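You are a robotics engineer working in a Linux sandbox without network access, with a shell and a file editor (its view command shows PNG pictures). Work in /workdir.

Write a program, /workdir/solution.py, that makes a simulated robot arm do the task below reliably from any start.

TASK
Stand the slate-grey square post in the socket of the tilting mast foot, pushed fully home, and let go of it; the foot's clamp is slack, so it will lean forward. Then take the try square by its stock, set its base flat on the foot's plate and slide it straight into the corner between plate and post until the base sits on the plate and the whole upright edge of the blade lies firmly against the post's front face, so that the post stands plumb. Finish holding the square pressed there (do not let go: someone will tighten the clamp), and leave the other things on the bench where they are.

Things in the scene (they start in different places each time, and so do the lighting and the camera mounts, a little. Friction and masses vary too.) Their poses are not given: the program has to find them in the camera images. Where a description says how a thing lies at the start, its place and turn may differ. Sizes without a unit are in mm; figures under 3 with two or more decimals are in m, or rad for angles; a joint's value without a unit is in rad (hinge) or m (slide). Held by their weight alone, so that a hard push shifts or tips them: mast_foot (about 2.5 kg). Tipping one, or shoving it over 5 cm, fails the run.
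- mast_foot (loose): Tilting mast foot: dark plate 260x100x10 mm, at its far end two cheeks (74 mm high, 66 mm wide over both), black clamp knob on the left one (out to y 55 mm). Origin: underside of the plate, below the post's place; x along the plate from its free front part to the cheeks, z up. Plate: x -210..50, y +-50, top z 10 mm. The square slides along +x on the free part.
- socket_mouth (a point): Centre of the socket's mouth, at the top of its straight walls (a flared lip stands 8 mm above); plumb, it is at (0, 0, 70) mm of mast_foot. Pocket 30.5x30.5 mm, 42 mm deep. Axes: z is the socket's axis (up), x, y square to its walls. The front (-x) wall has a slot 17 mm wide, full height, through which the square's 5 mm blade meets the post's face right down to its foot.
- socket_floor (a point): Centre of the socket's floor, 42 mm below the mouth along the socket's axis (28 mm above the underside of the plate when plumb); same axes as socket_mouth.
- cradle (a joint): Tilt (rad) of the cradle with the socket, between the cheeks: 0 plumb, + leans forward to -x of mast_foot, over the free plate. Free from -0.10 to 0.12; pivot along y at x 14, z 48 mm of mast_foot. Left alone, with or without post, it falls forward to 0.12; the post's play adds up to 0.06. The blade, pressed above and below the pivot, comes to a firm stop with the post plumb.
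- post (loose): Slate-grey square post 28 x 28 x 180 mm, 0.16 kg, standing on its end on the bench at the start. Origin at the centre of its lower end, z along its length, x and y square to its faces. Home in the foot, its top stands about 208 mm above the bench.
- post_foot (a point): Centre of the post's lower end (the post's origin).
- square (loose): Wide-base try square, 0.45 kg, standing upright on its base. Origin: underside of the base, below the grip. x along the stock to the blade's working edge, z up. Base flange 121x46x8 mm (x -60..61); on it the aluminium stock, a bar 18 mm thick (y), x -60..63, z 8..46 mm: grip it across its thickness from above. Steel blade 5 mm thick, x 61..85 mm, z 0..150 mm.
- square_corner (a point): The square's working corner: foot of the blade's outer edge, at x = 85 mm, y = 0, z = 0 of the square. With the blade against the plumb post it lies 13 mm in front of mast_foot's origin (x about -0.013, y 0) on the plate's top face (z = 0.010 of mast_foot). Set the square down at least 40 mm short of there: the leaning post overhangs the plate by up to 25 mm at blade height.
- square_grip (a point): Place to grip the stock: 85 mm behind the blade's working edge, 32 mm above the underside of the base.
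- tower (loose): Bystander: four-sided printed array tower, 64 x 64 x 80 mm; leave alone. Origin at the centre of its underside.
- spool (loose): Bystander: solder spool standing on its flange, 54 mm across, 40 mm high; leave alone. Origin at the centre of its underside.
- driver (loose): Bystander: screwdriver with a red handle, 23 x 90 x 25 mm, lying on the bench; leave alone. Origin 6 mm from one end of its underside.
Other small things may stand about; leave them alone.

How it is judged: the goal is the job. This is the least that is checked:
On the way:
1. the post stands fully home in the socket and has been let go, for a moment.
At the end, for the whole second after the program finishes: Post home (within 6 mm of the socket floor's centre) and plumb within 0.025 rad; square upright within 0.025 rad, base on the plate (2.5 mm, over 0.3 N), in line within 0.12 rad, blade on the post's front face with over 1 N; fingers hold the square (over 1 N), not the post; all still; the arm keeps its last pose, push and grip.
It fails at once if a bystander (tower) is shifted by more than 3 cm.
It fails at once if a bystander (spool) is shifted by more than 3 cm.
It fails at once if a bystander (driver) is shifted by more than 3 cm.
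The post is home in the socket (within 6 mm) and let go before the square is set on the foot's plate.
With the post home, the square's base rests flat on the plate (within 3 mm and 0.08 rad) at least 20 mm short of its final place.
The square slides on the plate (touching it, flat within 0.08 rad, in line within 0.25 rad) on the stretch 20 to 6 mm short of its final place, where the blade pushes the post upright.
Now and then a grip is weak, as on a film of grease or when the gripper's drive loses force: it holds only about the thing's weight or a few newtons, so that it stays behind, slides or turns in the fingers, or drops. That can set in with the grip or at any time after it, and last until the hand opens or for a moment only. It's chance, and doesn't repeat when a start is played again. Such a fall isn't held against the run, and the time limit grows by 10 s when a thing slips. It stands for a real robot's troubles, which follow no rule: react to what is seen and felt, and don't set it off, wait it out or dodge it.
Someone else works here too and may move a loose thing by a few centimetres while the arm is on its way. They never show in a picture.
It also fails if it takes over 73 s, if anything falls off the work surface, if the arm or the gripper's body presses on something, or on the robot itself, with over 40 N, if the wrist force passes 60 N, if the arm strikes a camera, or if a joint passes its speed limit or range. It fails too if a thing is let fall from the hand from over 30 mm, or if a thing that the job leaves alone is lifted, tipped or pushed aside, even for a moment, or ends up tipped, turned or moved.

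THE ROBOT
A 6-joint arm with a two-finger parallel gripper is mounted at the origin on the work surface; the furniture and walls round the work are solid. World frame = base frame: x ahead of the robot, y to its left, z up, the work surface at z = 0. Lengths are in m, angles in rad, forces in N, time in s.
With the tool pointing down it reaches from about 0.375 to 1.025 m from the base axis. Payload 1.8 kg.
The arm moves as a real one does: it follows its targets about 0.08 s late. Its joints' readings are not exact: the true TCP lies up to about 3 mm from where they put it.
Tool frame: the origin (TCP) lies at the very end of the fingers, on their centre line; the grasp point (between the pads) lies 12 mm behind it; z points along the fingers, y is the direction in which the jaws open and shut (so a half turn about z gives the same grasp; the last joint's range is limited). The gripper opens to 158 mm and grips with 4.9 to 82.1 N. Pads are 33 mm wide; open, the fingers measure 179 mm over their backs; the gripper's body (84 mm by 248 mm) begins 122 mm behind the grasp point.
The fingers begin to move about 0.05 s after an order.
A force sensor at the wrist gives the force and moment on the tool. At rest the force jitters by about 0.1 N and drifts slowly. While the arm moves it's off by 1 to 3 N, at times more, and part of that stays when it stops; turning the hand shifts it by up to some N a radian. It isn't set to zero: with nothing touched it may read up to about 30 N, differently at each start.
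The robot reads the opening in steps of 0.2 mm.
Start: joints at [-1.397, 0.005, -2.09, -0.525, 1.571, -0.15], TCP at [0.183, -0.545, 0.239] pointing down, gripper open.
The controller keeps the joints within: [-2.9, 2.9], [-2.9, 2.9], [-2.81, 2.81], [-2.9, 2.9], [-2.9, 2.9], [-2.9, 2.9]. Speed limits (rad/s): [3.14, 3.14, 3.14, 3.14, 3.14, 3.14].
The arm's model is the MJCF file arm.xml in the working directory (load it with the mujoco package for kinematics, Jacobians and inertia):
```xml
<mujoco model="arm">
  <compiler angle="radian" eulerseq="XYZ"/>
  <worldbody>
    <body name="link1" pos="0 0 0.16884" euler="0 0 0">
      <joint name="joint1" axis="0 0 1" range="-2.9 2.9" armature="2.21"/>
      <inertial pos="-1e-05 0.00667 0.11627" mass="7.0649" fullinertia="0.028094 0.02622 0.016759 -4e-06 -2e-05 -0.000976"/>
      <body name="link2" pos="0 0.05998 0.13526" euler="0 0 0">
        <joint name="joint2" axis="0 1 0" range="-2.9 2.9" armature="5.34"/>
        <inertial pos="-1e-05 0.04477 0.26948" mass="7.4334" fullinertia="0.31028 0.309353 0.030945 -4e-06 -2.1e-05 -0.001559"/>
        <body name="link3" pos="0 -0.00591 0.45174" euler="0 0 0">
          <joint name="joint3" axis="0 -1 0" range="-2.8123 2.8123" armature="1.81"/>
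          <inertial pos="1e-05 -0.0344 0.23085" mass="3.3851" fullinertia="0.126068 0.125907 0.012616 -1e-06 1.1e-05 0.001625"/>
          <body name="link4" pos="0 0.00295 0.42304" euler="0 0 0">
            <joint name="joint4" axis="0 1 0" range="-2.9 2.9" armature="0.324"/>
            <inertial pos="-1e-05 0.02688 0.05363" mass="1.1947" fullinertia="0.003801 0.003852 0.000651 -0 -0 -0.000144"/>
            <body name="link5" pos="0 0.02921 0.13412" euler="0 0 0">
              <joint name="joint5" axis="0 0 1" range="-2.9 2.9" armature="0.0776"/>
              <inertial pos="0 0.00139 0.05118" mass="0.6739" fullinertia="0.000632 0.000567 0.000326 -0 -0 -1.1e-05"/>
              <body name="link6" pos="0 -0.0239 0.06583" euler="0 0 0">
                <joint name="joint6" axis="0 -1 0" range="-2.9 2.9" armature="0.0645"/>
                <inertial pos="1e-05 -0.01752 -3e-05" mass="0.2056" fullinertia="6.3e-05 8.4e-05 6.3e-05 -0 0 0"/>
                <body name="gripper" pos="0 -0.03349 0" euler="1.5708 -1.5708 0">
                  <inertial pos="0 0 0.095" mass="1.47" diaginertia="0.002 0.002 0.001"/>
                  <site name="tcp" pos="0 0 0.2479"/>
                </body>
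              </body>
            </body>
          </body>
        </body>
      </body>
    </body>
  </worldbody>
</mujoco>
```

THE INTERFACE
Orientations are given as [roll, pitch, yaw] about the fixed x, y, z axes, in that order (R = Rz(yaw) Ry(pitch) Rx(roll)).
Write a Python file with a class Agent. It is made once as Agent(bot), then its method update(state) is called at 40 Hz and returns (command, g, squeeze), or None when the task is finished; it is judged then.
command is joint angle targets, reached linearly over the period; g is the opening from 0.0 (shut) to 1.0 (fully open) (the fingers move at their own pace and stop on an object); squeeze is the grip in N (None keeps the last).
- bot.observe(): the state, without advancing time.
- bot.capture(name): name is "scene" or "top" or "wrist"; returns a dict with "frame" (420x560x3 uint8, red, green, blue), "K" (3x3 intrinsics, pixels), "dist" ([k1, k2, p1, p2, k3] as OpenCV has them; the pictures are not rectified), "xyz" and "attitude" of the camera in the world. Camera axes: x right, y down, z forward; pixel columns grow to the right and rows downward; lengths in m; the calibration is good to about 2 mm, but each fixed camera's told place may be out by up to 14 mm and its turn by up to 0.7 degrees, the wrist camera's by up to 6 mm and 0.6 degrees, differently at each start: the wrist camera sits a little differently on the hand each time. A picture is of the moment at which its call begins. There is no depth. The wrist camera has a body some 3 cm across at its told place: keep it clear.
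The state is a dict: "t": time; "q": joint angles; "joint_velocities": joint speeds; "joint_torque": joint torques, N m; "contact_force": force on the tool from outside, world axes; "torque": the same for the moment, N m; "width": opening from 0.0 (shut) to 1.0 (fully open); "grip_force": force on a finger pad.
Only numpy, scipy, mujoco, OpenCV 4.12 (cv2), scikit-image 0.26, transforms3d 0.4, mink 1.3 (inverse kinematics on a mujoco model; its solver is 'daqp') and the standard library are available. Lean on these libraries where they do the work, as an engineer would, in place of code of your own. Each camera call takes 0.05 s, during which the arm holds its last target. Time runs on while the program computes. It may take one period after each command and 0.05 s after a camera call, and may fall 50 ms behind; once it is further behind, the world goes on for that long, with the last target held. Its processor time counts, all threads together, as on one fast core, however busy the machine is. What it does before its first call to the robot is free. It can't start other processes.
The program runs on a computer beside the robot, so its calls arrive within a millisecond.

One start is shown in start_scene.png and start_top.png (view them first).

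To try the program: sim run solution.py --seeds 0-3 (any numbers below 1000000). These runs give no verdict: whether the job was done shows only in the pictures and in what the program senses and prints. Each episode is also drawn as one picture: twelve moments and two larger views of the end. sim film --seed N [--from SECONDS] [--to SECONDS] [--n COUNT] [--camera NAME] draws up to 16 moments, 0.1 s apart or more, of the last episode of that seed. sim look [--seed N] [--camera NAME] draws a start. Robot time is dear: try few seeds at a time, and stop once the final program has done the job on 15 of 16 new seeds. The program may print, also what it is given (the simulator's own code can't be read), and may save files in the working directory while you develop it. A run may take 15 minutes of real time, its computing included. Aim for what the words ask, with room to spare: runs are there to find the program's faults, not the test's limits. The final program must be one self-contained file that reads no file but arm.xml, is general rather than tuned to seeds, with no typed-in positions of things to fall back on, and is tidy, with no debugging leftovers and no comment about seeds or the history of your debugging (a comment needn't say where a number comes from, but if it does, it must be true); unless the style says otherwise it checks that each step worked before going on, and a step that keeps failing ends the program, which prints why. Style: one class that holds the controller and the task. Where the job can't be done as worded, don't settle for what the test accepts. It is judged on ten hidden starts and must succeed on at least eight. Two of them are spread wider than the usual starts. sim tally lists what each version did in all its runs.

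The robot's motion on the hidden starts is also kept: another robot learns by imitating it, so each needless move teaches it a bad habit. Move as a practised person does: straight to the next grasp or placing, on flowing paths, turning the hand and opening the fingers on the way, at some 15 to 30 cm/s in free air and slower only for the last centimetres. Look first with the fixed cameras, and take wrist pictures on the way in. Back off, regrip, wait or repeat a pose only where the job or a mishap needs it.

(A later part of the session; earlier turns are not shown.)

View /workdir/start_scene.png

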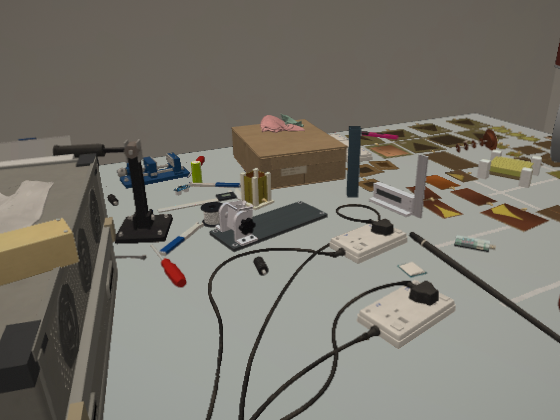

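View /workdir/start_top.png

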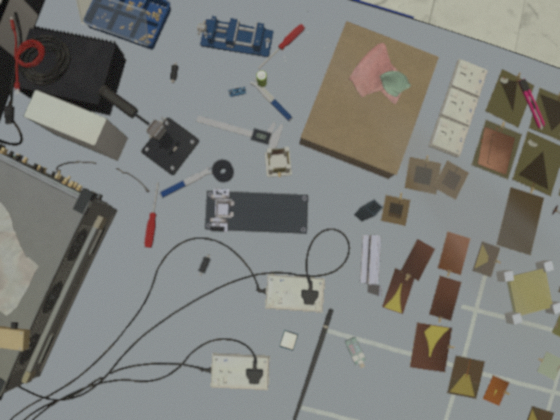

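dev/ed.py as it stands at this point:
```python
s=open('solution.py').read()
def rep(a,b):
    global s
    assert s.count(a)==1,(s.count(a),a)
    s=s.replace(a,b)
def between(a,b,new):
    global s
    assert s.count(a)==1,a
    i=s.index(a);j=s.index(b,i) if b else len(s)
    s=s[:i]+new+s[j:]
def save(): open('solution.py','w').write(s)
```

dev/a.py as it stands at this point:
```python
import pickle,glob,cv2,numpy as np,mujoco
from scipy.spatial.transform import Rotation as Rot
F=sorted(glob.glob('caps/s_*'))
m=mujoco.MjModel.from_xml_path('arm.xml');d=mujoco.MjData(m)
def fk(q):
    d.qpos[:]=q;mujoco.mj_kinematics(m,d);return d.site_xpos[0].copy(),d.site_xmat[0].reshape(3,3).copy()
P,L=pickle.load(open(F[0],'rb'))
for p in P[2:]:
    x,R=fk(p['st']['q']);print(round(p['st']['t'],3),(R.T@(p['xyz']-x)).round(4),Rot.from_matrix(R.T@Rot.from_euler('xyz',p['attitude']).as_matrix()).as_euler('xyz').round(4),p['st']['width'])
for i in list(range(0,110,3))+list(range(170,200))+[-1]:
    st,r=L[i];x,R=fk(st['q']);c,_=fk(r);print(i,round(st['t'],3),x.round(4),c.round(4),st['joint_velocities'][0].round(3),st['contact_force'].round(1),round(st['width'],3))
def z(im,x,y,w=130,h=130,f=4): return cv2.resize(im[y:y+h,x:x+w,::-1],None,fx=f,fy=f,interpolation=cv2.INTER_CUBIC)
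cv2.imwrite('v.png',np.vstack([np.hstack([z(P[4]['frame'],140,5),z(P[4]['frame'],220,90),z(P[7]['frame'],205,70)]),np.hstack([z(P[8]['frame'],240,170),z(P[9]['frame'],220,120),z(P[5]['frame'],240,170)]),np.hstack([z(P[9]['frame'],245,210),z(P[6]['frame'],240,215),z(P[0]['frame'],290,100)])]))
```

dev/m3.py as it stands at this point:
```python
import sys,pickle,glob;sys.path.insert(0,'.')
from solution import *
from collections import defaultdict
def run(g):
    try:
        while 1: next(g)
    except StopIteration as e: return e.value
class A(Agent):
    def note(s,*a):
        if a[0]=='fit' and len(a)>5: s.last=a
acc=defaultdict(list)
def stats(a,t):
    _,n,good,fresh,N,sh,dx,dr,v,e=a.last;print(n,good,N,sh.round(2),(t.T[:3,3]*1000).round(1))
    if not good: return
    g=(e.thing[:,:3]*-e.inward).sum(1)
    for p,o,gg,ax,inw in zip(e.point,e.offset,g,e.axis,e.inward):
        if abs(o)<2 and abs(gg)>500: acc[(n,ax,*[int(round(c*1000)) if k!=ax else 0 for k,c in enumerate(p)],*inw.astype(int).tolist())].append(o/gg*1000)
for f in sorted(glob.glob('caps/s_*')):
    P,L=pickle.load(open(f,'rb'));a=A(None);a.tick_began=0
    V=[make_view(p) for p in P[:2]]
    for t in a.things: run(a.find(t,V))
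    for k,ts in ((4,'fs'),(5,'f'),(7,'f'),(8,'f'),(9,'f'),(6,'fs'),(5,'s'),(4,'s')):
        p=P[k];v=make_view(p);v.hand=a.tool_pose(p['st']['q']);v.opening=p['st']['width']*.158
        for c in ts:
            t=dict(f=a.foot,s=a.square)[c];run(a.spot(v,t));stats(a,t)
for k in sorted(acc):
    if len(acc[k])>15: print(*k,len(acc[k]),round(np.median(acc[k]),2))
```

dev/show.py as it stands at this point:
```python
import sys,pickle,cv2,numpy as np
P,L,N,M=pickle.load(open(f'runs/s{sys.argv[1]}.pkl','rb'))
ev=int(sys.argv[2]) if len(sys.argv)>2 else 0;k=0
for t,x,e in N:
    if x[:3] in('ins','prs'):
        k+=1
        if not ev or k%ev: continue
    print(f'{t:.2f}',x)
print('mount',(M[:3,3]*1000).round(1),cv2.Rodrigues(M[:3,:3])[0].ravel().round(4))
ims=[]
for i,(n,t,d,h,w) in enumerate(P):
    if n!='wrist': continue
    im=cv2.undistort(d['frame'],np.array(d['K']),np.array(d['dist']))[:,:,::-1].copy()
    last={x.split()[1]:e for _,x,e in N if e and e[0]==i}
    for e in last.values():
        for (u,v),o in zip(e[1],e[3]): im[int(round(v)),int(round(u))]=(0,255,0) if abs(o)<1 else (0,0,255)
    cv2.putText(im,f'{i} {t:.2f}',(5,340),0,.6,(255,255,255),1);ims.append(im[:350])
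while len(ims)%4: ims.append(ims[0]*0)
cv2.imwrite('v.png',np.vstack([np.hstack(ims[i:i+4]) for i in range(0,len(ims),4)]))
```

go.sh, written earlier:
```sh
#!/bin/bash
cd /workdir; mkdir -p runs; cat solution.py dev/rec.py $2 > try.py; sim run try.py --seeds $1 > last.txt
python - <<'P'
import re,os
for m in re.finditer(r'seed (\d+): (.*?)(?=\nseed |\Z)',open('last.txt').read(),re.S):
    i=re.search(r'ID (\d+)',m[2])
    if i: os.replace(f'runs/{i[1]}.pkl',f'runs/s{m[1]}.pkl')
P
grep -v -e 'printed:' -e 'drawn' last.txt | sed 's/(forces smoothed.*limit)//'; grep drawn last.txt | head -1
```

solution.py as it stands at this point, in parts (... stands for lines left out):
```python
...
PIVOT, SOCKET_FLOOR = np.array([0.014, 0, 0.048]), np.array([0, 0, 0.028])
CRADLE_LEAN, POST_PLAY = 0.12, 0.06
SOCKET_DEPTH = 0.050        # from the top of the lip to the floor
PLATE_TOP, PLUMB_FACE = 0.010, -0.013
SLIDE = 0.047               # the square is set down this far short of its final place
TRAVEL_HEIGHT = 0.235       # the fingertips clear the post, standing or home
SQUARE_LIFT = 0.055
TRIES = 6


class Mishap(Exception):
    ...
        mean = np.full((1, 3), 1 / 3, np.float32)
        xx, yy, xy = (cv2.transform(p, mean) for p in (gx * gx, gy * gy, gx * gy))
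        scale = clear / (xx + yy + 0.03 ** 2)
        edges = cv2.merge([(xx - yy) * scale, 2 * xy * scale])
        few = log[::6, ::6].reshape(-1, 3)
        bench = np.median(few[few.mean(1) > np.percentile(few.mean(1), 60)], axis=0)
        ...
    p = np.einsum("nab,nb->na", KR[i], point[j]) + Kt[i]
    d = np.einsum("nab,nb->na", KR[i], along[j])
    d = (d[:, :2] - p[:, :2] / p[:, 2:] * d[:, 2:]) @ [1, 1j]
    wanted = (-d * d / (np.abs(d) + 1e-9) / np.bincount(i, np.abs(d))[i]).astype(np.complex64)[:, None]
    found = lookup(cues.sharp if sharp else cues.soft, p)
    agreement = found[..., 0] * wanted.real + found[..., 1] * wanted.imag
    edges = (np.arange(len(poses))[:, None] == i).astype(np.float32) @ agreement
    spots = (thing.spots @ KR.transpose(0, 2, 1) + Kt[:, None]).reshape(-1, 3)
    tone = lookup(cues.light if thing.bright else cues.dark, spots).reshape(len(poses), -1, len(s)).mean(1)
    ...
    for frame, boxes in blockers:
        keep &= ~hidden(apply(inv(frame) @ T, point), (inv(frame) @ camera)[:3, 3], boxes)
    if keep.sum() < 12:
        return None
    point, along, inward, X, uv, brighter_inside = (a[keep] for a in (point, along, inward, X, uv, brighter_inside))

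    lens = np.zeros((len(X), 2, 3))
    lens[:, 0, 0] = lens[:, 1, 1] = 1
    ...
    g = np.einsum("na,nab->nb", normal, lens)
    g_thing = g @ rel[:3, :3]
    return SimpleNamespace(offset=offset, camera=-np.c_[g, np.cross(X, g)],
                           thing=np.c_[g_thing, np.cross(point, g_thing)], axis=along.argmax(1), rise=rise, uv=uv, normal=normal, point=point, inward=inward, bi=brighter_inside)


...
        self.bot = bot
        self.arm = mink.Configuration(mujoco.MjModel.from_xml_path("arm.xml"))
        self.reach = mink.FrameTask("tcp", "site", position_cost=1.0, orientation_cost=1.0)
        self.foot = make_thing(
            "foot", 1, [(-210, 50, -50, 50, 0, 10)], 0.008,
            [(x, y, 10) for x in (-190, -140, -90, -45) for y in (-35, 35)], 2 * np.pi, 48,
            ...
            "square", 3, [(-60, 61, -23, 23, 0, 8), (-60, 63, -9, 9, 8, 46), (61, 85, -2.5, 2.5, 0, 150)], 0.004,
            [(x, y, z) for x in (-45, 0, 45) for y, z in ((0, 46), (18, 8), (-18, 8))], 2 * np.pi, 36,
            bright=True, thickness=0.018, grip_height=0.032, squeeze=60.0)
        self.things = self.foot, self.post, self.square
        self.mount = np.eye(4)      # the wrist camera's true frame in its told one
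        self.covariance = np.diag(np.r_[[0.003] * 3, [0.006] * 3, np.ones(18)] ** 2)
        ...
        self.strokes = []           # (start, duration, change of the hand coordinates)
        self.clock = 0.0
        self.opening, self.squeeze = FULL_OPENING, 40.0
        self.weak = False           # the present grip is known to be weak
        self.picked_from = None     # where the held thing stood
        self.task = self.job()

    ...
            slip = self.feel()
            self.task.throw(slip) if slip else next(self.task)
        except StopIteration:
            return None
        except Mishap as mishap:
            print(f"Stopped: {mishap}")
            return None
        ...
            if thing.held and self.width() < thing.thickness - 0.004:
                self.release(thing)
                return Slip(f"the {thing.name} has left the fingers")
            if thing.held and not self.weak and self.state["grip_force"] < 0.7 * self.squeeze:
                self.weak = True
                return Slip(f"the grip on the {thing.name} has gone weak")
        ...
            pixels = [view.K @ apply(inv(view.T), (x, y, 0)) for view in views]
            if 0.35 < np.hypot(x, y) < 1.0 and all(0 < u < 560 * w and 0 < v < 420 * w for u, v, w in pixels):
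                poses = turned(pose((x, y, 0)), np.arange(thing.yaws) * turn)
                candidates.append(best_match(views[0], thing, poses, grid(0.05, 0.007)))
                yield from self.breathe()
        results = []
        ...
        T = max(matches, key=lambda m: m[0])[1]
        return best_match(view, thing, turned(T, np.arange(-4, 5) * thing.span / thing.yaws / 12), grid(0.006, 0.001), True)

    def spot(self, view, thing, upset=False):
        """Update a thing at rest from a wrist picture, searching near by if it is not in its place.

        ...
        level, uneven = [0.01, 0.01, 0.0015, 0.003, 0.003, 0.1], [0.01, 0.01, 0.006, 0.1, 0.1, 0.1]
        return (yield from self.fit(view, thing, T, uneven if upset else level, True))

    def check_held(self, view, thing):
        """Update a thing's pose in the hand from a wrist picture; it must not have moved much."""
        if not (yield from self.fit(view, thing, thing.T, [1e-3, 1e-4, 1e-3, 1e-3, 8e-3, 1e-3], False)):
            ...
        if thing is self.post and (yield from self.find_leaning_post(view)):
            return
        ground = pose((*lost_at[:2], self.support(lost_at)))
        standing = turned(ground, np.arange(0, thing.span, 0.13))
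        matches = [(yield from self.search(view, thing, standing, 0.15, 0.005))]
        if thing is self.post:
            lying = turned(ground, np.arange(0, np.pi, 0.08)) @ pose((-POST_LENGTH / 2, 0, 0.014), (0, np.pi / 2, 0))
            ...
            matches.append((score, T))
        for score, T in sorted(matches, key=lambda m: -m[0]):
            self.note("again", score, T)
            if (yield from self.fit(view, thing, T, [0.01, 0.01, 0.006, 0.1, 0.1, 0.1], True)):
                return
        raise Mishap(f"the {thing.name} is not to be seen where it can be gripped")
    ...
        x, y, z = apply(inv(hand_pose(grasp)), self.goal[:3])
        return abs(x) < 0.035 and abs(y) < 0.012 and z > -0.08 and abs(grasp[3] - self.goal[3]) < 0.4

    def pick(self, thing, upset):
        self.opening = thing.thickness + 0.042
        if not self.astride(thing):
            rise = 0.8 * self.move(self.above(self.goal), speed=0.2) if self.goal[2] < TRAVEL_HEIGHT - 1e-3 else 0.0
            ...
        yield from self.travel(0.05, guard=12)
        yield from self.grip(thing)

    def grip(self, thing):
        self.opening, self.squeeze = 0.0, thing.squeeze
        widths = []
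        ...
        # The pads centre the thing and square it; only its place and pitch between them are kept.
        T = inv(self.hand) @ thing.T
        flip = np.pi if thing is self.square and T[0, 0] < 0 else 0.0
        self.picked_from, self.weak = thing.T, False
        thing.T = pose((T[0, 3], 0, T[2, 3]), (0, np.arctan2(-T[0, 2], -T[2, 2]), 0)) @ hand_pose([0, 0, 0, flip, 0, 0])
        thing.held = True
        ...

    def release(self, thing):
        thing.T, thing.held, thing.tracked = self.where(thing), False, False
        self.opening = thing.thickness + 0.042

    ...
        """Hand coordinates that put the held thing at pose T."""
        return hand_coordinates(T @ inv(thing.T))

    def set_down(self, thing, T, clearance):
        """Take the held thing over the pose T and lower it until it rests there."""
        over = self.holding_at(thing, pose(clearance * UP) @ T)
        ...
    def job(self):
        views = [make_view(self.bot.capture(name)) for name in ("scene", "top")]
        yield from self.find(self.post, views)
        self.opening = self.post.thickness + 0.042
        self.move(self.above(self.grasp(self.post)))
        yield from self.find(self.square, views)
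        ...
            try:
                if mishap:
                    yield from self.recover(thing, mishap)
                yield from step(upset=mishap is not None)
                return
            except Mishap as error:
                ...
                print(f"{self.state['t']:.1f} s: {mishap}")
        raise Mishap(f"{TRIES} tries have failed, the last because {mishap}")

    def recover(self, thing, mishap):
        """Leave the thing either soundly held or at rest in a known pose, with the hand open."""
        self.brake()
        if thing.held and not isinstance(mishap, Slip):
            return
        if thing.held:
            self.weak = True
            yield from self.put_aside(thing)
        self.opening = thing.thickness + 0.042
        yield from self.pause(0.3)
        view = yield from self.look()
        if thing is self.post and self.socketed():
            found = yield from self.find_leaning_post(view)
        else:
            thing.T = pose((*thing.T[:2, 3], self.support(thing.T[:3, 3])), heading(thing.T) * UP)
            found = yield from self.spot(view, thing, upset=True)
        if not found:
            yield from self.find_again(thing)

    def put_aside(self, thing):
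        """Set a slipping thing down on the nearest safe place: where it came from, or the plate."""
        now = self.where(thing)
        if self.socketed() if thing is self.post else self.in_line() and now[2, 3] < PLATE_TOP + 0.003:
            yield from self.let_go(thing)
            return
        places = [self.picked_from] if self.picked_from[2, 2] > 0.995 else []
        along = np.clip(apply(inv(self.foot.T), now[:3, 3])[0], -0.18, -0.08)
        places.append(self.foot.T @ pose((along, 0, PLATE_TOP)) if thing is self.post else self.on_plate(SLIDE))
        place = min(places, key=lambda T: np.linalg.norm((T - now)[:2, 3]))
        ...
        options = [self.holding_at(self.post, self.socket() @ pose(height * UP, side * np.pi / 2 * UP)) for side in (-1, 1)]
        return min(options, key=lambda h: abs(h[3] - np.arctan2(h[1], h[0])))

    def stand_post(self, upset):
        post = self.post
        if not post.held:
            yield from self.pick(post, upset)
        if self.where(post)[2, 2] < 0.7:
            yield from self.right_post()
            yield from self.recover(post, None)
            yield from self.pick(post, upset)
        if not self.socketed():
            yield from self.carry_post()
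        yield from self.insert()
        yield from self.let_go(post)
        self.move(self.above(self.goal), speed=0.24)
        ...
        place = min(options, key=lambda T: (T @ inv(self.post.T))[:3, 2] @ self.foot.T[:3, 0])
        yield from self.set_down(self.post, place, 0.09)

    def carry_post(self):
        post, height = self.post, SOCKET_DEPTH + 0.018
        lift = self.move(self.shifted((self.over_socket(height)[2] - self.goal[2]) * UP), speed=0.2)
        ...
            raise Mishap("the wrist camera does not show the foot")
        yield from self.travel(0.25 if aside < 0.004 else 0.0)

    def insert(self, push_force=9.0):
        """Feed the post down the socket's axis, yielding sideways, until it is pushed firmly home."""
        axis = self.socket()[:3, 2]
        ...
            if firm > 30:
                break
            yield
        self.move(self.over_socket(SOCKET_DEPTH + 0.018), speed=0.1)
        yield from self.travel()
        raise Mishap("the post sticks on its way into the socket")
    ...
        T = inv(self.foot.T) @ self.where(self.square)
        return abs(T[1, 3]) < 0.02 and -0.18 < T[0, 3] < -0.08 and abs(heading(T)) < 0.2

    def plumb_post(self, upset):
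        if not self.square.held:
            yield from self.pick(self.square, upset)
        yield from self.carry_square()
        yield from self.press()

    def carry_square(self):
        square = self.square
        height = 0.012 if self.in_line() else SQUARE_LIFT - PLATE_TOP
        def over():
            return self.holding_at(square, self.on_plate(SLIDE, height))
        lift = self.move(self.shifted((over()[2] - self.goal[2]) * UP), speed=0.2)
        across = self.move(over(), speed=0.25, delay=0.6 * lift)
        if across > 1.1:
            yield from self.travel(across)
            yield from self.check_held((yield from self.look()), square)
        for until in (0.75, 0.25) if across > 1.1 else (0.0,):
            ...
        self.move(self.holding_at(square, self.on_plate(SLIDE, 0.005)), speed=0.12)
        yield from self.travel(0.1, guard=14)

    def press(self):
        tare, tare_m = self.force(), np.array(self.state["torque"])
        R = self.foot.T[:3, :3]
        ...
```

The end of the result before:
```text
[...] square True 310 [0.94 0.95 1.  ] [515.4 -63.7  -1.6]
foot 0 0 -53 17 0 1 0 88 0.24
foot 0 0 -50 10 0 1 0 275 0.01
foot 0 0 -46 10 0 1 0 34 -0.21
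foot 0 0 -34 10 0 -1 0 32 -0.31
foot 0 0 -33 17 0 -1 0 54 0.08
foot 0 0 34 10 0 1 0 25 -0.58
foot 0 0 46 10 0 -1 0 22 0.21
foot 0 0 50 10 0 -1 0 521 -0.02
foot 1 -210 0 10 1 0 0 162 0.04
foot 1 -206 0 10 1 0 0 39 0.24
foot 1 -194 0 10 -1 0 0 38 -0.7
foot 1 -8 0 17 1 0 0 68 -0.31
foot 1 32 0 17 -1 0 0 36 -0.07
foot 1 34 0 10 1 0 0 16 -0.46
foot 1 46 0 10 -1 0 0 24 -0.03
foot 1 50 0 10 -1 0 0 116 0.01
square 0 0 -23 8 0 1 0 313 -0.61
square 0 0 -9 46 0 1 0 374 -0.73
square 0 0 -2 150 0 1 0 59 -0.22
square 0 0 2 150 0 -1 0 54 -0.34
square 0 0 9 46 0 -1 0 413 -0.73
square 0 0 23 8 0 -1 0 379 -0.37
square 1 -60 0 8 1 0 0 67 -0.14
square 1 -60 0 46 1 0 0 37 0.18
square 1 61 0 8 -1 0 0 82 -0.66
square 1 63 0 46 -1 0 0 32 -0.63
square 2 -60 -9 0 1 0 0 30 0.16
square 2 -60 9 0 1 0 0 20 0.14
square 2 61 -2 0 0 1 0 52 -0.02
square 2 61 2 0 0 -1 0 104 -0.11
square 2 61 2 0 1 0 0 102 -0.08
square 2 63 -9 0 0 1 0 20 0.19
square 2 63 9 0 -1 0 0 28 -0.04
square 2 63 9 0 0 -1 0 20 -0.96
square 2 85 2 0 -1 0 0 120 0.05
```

```bash
cd /workdir; cat > dev/e2.py <<'E'
import sys;sys.path.insert(0,'dev')
from ed import *
rep(", point=point, inward=inward, bi=brighter_inside","")
between("        self.foot = make_thing(","        self.things =",'''        cheeks = [(-8, 35, 25, 33, 10, 74), (-8, 35, -33, -25, 10, 74)]
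        lugs = [(-7.7, 32, 33, 53, 10, 17), (-7.7, 32, -53, -33, 10, 17)]
        washers = [(x - 5.6, x + 5.6, y - 5.6, y + 5.6, 10, 10.5) for x in (-200.5, 40.5) for y in (-40.5, 40.5)]
        cradle, knob = (-30, 20, -24, 24, 20, 81), (-6, 34, 33, 57, 28, 68)
        self.foot = make_thing(
            "foot", 1, [(-210, 50, -50, 50, 0, 10)], 0.008,
            [(x, y, 10) for x in (-190, -140, -90, -45) for y in (-35, 35)], 2 * np.pi, 40,
            rough=cheeks + lugs, solid=[cradle, knob], marks=lugs + washers, mark_sign=1)
        bore = (-12, 12, -12, 12, 179, 180)
        self.post = make_thing(
            "post", 2, [(-14, 14, -14, 14, 0, 180)], 0.0035, [(0, 0, z) for z in range(10, 180, 30)], np.pi / 2, 4,
            marks=[bore], mark_sign=-1, thickness=0.028, grip_height=0.100, top=POST_LENGTH, squeeze=40.0)
        flange, stock = (-59.7, 60.4, -22.5, 22.5, 0, 8), (-59.7, 62.4, -8.3, 8.3, 8, 46)     # less their chamfers
        self.square = make_thing(
            "square", 3, [flange, stock, (61, 85, -2.4, 2.4, 0, 150)], 0.004,
            [(x, y, z) for x in (-45, 0, 45) for y, z in ((0, 46), (18, 8), (-18, 8))], 2 * np.pi, 36,
            bright=True, thickness=0.018, grip_height=0.032, top=0.046, squeeze=60.0)
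''')
rep("edges = cv2.merge([(xx - yy) * scale, 2 * xy * scale])","edges = cv2.merge([(xx - yy) * scale, 2 * xy * scale, clear])")
rep('''    wanted = (-d * d / (np.abs(d) + 1e-9) / np.bincount(i, np.abs(d))[i]).astype(np.complex64)[:, None]
''','''    wanted = (-d * d / (np.abs(d) ** 2 + 1e-9)).astype(np.complex64)[:, None]
    weight = np.abs(d) / np.bincount(i, np.abs(d))[i]
''')
rep('''found[..., 1] * wanted.imag
    edges = (np.arange(len(poses))[:, None] == i).astype(np.float32) @ agreement''','''found[..., 1] * wanted.imag + 0.3 * (1 - found[..., 2])
    edges = ((np.arange(len(poses))[:, None] == i) * weight).astype(np.float32) @ agreement''')
rep("> 0.012:\n            yield","> 0.016:\n            yield")
rep("grid(0.05, 0.007)))","grid(0.05, 0.01 if thing is self.foot else 0.007)))")
rep("        self.weak = False           # the present grip is known to be weak\n","        self.weak_for = 0           # periods for which the grip's force has been low\n")
between('''            if thing.held and not self.weak''','''        return None

    def tool_pose''','''            if thing.held:
                self.weak_for = self.weak_for + 1 if self.state["grip_force"] < 0.7 * self.squeeze else 0
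                if self.weak_for == 4:
                    return Slip(f"the grip on the {thing.name} has gone weak")
''')
rep("self.picked_from, self.weak = thing.T, False","self.picked_from, self.weak_for = thing.T, 0")
between("    def spot(self","    def check_held",'''    def follow(self, view, thing):
        """Update a thing at rest from a wrist picture, if it is still in its place."""
        return thing.tracked and (yield from self.fit(view, thing, thing.T, [1e-3, 1e-3, 5e-4, 1e-3, 1e-3, 4e-3], False))

    def settle(self, view, thing, T):
        """Measure a thing afresh near the pose T: resting level or, failing that, on something uneven."""
        return ((yield from self.fit(view, thing, T, [5e-3, 5e-3, 1.5e-3, 3e-3, 3e-3, 0.05] if T[2, 2] > 0.7 else
                                     [3e-3, 5e-3, 8e-3, 0.05, 0.03, 0.02], True))
                or thing is not self.foot and (yield from self.fit(view, thing, T, [5e-3, 5e-3, 5e-3, 0.07, 0.07, 0.07], True)))

    def spot(self, view, thing, either_way=False):
        """Update a thing at rest from a wrist picture, searching near by if it is not in its place."""
        if (yield from self.follow(view, thing)):
            return True
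        turns = np.arange(-4, 5) * min(thing.span / thing.yaws / 2, 0.18)
        if either_way:
            turns = np.r_[turns, turns + np.pi]
        score, T = yield from self.search(view, thing, turned(thing.T, turns), 0.06, 0.003)
        self.note("search", thing.name, score, T[:3, 3], heading(T))
        return (yield from self.settle(view, thing, T))

''')
rep('''        standing = turned(ground, np.arange(0, thing.span, 0.13))
''','''        standing = turned(ground, heading(thing.T) + np.arange(-7, 8) * 0.11)
''')
rep('''            if (yield from self.fit(view, thing, T, [0.01, 0.01, 0.006, 0.1, 0.1, 0.1], True)):''','''            if (yield from self.settle(view, thing, T)):''')
between("    def pick(self","    def grip(self",'''    def pick(self, thing):
        self.opening = thing.thickness + FINGER_GAP
        if not self.astride(thing):
            yield from self.approach(thing)
            yield from self.descend(thing)
        self.move(self.grasp(thing), speed=0.15)
        yield from self.travel(0.1, guard=15)
        yield from self.grip(thing)

    def approach(self, thing):
        """Travel to above the thing, correcting the path from a picture taken on the way in."""
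        rise = self.move(self.above(self.goal), speed=0.22) if self.goal[2] < TRAVEL_HEIGHT - 1e-3 else 0.0
        self.move(self.above(self.grasp(thing)), delay=0.7 * rise)
        for until in (0.6, 0.0):
            yield from self.travel(until)
            view = yield from self.look()
            if (yield from self.spot(view, thing, either_way=thing is self.square and not thing.tracked)):
                self.move(self.above(self.grasp(thing)), at_least=self.time_left())
                yield from self.travel(0.35)
                return
        raise Mishap(f"the wrist camera does not show the {thing.name}")

    def descend(self, thing):
        """Start down, and make sure that the thing is still there before the fingers pass its top."""
        self.move(self.grasp(thing), speed=0.22)
        last_look = apply(thing.T, thing.top * UP)[2] + 0.045
        while self.hand[2, 3] > last_look and self.time_left() > 0:
            yield
        view = yield from self.look()
        if not (yield from self.follow(view, thing)) or np.linalg.norm((self.grasp(thing) - self.goal)[:2]) > 0.01:
            self.brake()
            if not (yield from self.spot(view, thing)):
                raise Mishap(f"the {thing.name} is no longer in its place")
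            grasp = self.grasp(thing)
            self.move(np.r_[grasp[:2], max(self.goal[2], last_look - 0.03), grasp[3:]])
            yield from self.travel(0.15, guard=15)

''')
import ed
ed.s=ed.s.replace("thing.thickness + 0.042","thing.thickness + FINGER_GAP").replace("self.post.thickness + 0.042","self.post.thickness + FINGER_GAP").replace("guard=12","guard=15")
rep("SQUARE_LIFT = 0.055\n","SQUARE_LIFT = 0.055\nFINGER_GAP = 0.042          # the fingers open this much wider than the thing\n")
rep("yield from step(upset=mishap is not None)","yield from step()")
between("    def recover(self","    def put_aside",'''    def recover(self, thing, mishap):
        """Leave the thing either soundly held or at rest in a known pose, with the hand open."""
        self.brake()
        if thing.held and not isinstance(mishap, Slip):
            yield from self.pause(0.3)
            return
        if thing.held:
            yield from self.put_aside(thing)
        yield from self.locate(thing)

    def locate(self, thing):
        """Find a thing that the hand has just let go of, lost or missed."""
        self.opening = thing.thickness + FINGER_GAP
        yield from self.pause(0.15)
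        while self.width() < self.opening - 0.01:
            yield
        view = yield from self.look()
        if thing is self.post and self.socketed():
            found = yield from self.find_leaning_post(view)
        else:
            upright = pose((*thing.T[:2, 3], self.support(thing.T[:3, 3])), heading(thing.T) * UP)
            thing.T, thing.tracked = upright, False
            found = (yield from self.settle(view, thing, upright)) or (yield from self.spot(view, thing))
        if not found:
            yield from self.find_again(thing)

''')
rep("def stand_post(self, upset):","def stand_post(self):")
rep("def plumb_post(self, upset):","def plumb_post(self):")
rep("yield from self.recover(post, None)","yield from self.locate(post)")
ed.s=ed.s.replace("self.pick(post, upset)","self.pick(post)").replace("self.pick(self.square, upset)","self.pick(self.square)")
rep("            yield from self.carry_post()\n","            yield from self.carry(post, lambda: self.over_socket(POST_HOVER))\n")
rep("self.move(self.over_socket(SOCKET_DEPTH + 0.018), speed=0.1)","self.move(self.over_socket(POST_HOVER), speed=0.1)")
rep("PLATE_TOP, PLUMB_FACE =","POST_HOVER = 0.068          # the post's foot arrives this far above the socket's floor\nPLATE_TOP, PLUMB_FACE =")
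between("    def carry_post(","    def insert(","")
rep('''    def set_down(self''','''    def carry(self, thing, over):
        """Lift the held thing and take it to the hand coordinates over(), which follow the foot."""
        lift = self.move(self.shifted((over()[2] - self.goal[2]) * UP), speed=0.2)
        across = self.move(over(), delay=0.55 * lift)
        looks = (across - 0.1, 0.55, 0.2) if across > 1.1 else (0.1,)
        for until in looks:
            yield from self.travel(until, guard=25)
            view = yield from self.look()
            yield from self.check_held(view, thing)
            seen = yield from (self.follow if until > 0.6 else self.spot)(view, self.foot)
            aside = np.linalg.norm((over() - self.goal)[:3])
            self.move(over(), at_least=self.time_left())
        if not seen:
            self.move(self.shifted(0.12 * UP), speed=0.2)
            yield from self.travel()
            yield from self.spot((yield from self.look()), self.foot)
            raise Mishap("the wrist camera did not show the foot")
        yield from self.travel(0.25 if aside < 0.004 else 0.05, guard=25)

    def set_down(self''')
between("        yield from self.carry_square()","    def press(",'''        height = 0.012 if self.in_line() else SQUARE_LIFT - PLATE_TOP
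        yield from self.carry(self.square, lambda: self.holding_at(self.square, self.on_plate(SLIDE, height)))
        self.move(self.holding_at(self.square, self.on_plate(SLIDE, 0.005)), speed=0.12)
        yield from self.travel(0.1, guard=15)
        yield from self.press()

''')
save()
E
python dev/e2.py; python dev/m3.py 2>&1 | tail -3; dev/go.sh 0-3; python dev/show.py 0 3 | grep -v ins
```

```text
    g=(e.thing[:,:3]*-e.inward).sum(1)
                      ^^^^^^^^
AttributeError: 'types.SimpleNamespace' object has no attribute 'inward'
seed 0: ran (20.87 s)
  peaks : {'wrist_N': 10.12, 'joint_speed': 0.31}
    ID 1799214528546967019 t 19.575
seed 1: ran (20.87 s)
  peaks : {'wrist_N': 10.43, 'joint_speed': 0.55}
    ID 1799214528679930655 t 19.575
seed 2: ran (29.75 s)
  peaks : {'wrist_N': 26.63, 'joint_speed': 0.55}; upsets: ['post was moved 19 mm at 3.5 s']
    5.3 s: the post has shifted in the fingers
    16.1 s: the square is no longer in its place
    17.4 s: the square has shifted in the fingers
    20.0 s: the square has shifted in the fingers
    20.8 s: the hand met something on its way
    23.7 s: the hand met something on its way
    28.4 s: the square slides in the fingers
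    Stopped: 6 tries have failed, the last because the square slides in the fingers
    ID 1799214529110468061 t 28.45
seed 3: ran (20.77 s)
  peaks : {'wrist_N': 9.66, 'joint_speed': 0.31}; upsets: ['post was moved 25 mm at 2.6 s']
    ID 1799214528860691332 t 19.475
4 run
seed 0 drawn, picture: /workdir/pics/film_13_0.png
0.23 find post 1.783 [ 0.651 -0.032] [ 0.676 -0.033] 1.178 1.473
1.00 find square 1.058 [ 0.517 -0.055] [ 0.539 -0.056] -0.218 -0.218
1.65 find foot 1.260 [0.603 0.285] [0.625 0.292] 1.217 1.217
2.88 search post 0.901 [ 0.664 -0.03   0.   ] 1.505
2.88 fit post True True 162 [0.933 0.767 1.   ] [ 0.15  -0.098 -0.317] [ 0.    -0.001  0.005]
3.42 fit post True False 162 [0.967 1.    1.   ] [-2.19  -1.491  0.161] [ 0.    -0.001 -0.011]
4.53 grip 0.028 39.750
5.30 fit post True False 79 [1.    1.    0.842] [ 0.373 -0.07   0.822] [ 0.002 -0.001 -0.003]
6.35 fit post True False 79 [1. 1. 1.] [ 0.018 -0.007 -0.144] [ 0.    -0.    -0.001]
6.38 search foot 0.571 [0.611 0.294 0.   ] 1.230
6.40 fit foot True True 77 [0.977 1.   ] [-0.673  0.262 -0.491] [ 0.    -0.     0.002]
6.70 fit post True False 77 [1.    0.933 0.895] [ 0.074 -0.002 -0.047] [ 0. -0. -0.]
6.72 fit foot True False 90 [0.982 1.   ] [ 0.226 -0.278  0.266] [-0.     0.     0.001]
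9.88 fit post True True 113 [0.909 0.955 0.841] [-0.598  0.837 -2.364] [ 0.007 -0.007  0.005]
9.88 home [-0.571  1.412 -2.404]
11.25 search square 0.695 [ 0.533 -0.054  0.   ] -0.233
11.28 fit square True True 280 [0.984 0.765 0.974] [-0.028  0.19  -0.108] [0.001 0.    0.008]
12.40 fit square True False 272 [0.994 0.96  1.   ] [0.077 0.151 0.001] [ 0.     0.    -0.001]
13.20 grip 0.018 59.988
13.78 fit square True False 158 [1.    1.    0.985] [ 0.088 -0.102 -0.043] [ 0.    -0.     0.001]
13.78 fit foot True False 47 [1.    0.938] [ 1.694  0.853 -0.275] [-0.001  0.    -0.003]
14.85 fit square True False 158 [0.923 0.643 0.455] [0.214 0.052 0.175] [ 0.001 -0.002  0.001]
14.88 fit foot False False 47 [0.977] [-1.04  -3.456 -0.072] [-0.     0.001  0.001]
14.90 search foot 0.485 [ 0.615  0.298 -0.   ] 1.230
14.93 fit foot False True 49 [0.907 0.333] [ 2.038  0.249 -0.02 ] [-0.    -0.     0.001]
15.20 fit square True False 158 [0.923 0.643 0.394] [0.162 0.054 0.703] [ 0.    -0.001  0.001]
15.22 fit foot True False 49 [1. 1.] [-1.026 -3.794  0.018] [-0.  0. -0.]
16.15 prs 47.005 [-0.188 14.954] [-0.21   0.225  0.043] [0.012 0.011 0.006] 0.000 [-0.005  0.191 -0.892]
16.23 prs 46.655 [-0.739 14.678] [ 0.149 -0.089  0.23 ] [-0.007 -0.024 -0.008] 0.000 [-0.334  0.713 -1.387]
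16.30 prs 46.705 [-0.769 14.03 ] [-0.217 -0.019 -0.015] [0.014 0.035 0.003] 0.000 [-0.284  0.734 -1.61 ]
16.38 prs 46.779 [-0.536 13.109] [-0.357  0.396 -0.137] [0.02  0.005 0.006] 0.000 [-0.211  0.509 -1.58 ]
16.45 prs 46.848 [-0.373 12.12 ] [-0.035  0.322 -0.198] [ 0.01  -0.004 -0.012] 0.000 [-0.143  0.352 -1.499]
16.52 prs 46.900 [-0.378 11.184] [-1.595  2.21   6.186] [0.697 0.329 0.009] 0.000 [-0.092  0.359 -1.157]
16.60 prs 46.321 [-1.229 11.362] [0.051 0.426 4.714] [0.26  0.086 0.017] 0.000 [-0.646  1.176 -1.359]
16.68 prs 46.285 [-1.314 11.353] [-0.51   1.621  6.922] [0.614 0.258 0.006] 0.235 [-0.304  1.252 -1.307]
16.75 prs 46.236 [-1.399 11.361] [-0.398  1.95   7.829] [0.659 0.26  0.02 ] 0.329 [ 1.15   1.335 -1.231]
16.82 prs 46.136 [-1.603 11.345] [-0.896  2.274 11.288] [0.904 0.369 0.019] 0.652 [ 3.634  1.541 -0.976]
16.90 prs 45.961 [-2.261 11.295] [-2.211  2.59  14.677] [1.13  0.617 0.056] 1.310 [ 6.194  1.969 -0.489]
16.98 prs 44.526 [-3.173 11.306] [-1.861  0.289  7.544] [0.217 0.34  0.043] 1.960 [ 7.468  2.706 -0.354]
17.05 prs 42.300 [-3.357 11.253] [-2.591 -0.478  7.269] [0.081 0.367 0.032] 2.198 [ 8.106  2.775 -0.277]
17.12 prs 38.553 [-2.922 11.235] [-1.363 -0.072  7.798] [0.074 0.229 0.035] 1.729 [ 7.361  2.421 -0.151]
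17.20 prs 34.757 [-2.303 11.186] [-1.796 -0.483  6.863] [0.086 0.189 0.037] 1.646 [ 6.533  1.922 -0.066]
17.27 prs 30.931 [-1.67  11.168] [-1.417 -0.505  6.803] [0.059 0.158 0.038] 1.601 [ 5.689  1.411 -0.012]
17.35 prs 27.270 [-1.074 11.149] [-1.59  -0.201  6.579] [0.074 0.151 0.043] 1.540 [5.017 0.924 0.034]
17.43 prs 23.800 [-0.636 11.138] [-1.568  0.12   6.477] [0.083 0.138 0.024] 1.540 [4.475 0.563 0.072]
17.50 prs 20.448 [-0.251 11.142] [-1.607  0.088  6.642] [0.098 0.163 0.019] 1.540 [4.085 0.233 0.119]
17.57 prs 17.277 [-0.011 11.145] [-1.389  0.5    6.38 ] [0.109 0.176 0.036] 1.540 [3.871 0.023 0.149]
17.65 prs 14.114 [ 0.171 11.165] [-1.243  0.151  6.256] [0.125 0.179 0.021] 1.540 [ 3.189 -0.134  0.154]
17.73 prs 11.474 [ 0.226 11.156] [-1.411  0.71   6.696] [0.146 0.189 0.037] 1.540 [ 2.496 -0.176  0.199]
17.80 prs 9.505 [ 0.19  11.145] [-1.413  0.201  7.039] [0.153 0.209 0.02 ] 1.540 [ 2.06  -0.151  0.243]
17.88 prs 7.910 [ 0.227 11.14 ] [-1.46   0.003  6.111] [0.105 0.202 0.026] 1.540 [ 1.693 -0.195  0.264]
17.95 prs 6.582 [ 0.304 11.158] [-1.289  0.174  6.43 ] [0.096 0.217 0.025] 1.540 [ 1.336 -0.273  0.284]
18.02 prs 5.585 [ 0.315 11.163] [-1.581 -0.107  6.342] [0.11  0.231 0.018] 1.540 [ 1.106 -0.29   0.308]
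18.10 prs 4.800 [ 0.329 11.166] [-1.662 -0.124  5.835] [0.102 0.201 0.034] 1.540 [ 0.936 -0.31   0.311]
18.18 prs 4.164 [ 0.338 11.171] [-1.455 -0.192  5.38 ] [0.117 0.22  0.019] 1.540 [ 0.901 -0.322  0.286]
18.25 prs 3.575 [ 0.325 11.17 ] [-1.907  0.304  5.548] [0.116 0.203 0.023] 1.540 [ 0.878 -0.311  0.258]
18.32 prs 2.962 [ 0.296 11.181] [-1.703 -0.077  5.519] [0.118 0.211 0.008] 1.540 [ 0.857 -0.284  0.222]
18.40 prs 2.364 [ 0.252 11.189] [-1.6   -0.097  5.323] [0.121 0.22  0.017] 1.540 [ 0.851 -0.241  0.183]
18.48 prs 1.742 [ 0.212 11.199] [-1.649 -0.091  5.323] [0.109 0.215 0.028] 1.540 [ 0.814 -0.203  0.144]
18.55 prs 1.130 [ 0.178 11.198] [-1.513  0.125  5.536] [0.134 0.218 0.02 ] 1.540 [ 0.784 -0.169  0.118]
18.62 prs 0.902 [ 0.122 11.129] [-3.238  1.196  6.747] [0.43  0.554 0.061] 1.540 [ 1.037 -0.114  0.161]
18.70 prs 0.610 [-0.054 11.114] [-3.508  0.619  6.816] [0.358 0.6   0.083] 1.540 [1.142 0.049 0.21 ]
18.77 prs 0.295 [-0.128 11.109] [-3.649  0.774  6.286] [0.26  0.594 0.078] 1.540 [1.219 0.102 0.22 ]
18.85 prs -0.109 [-0.17  11.116] [-3.438  0.445  5.825] [0.189 0.602 0.049] 1.540 [1.226 0.133 0.202]
18.93 prs -0.363 [-0.197 11.071] [-4.799  1.004  7.146] [0.413 0.886 0.057] 1.540 [1.314 0.162 0.233]
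19.00 prs -0.361 [-0.221 11.004] [-6.587  1.706  8.478] [0.641 1.168 0.106] 1.540 [1.462 0.191 0.361]
19.07 prs -0.354 [-0.226 10.978] [-6.922  1.52   8.521] [0.618 1.203 0.103] 1.540 [1.545 0.19  0.499]
19.15 prs -0.348 [-0.224 10.959] [-6.727  1.397  8.645] [0.624 1.227 0.107] 1.540 [1.624 0.184 0.659]
19.23 prs -0.342 [-0.223 10.942] [-6.882  1.464  8.918] [0.598 1.241 0.112] 1.540 [1.698 0.181 0.83 ]
19.30 prs -0.340 [-0.232 10.933] [-7.049  1.774  8.913] [0.607 1.256 0.125] 1.540 [1.756 0.187 0.998]
19.38 prs -0.334 [-0.227 10.915] [-7.068  1.756  8.961] [0.603 1.246 0.114] 1.540 [1.817 0.18  1.177]
19.45 prs -0.332 [-0.231 10.904] [-7.155  1.717  9.254] [0.596 1.271 0.114] 1.540 [1.851 0.182 1.364]
19.57 fit square True False 31 [1.  0.6] [ 0.062 -0.013  0.531] [0.    0.001 0.001]
mount [-2.2 -3.4 -0.6] [0.0028 0.0054 0.0018]
```

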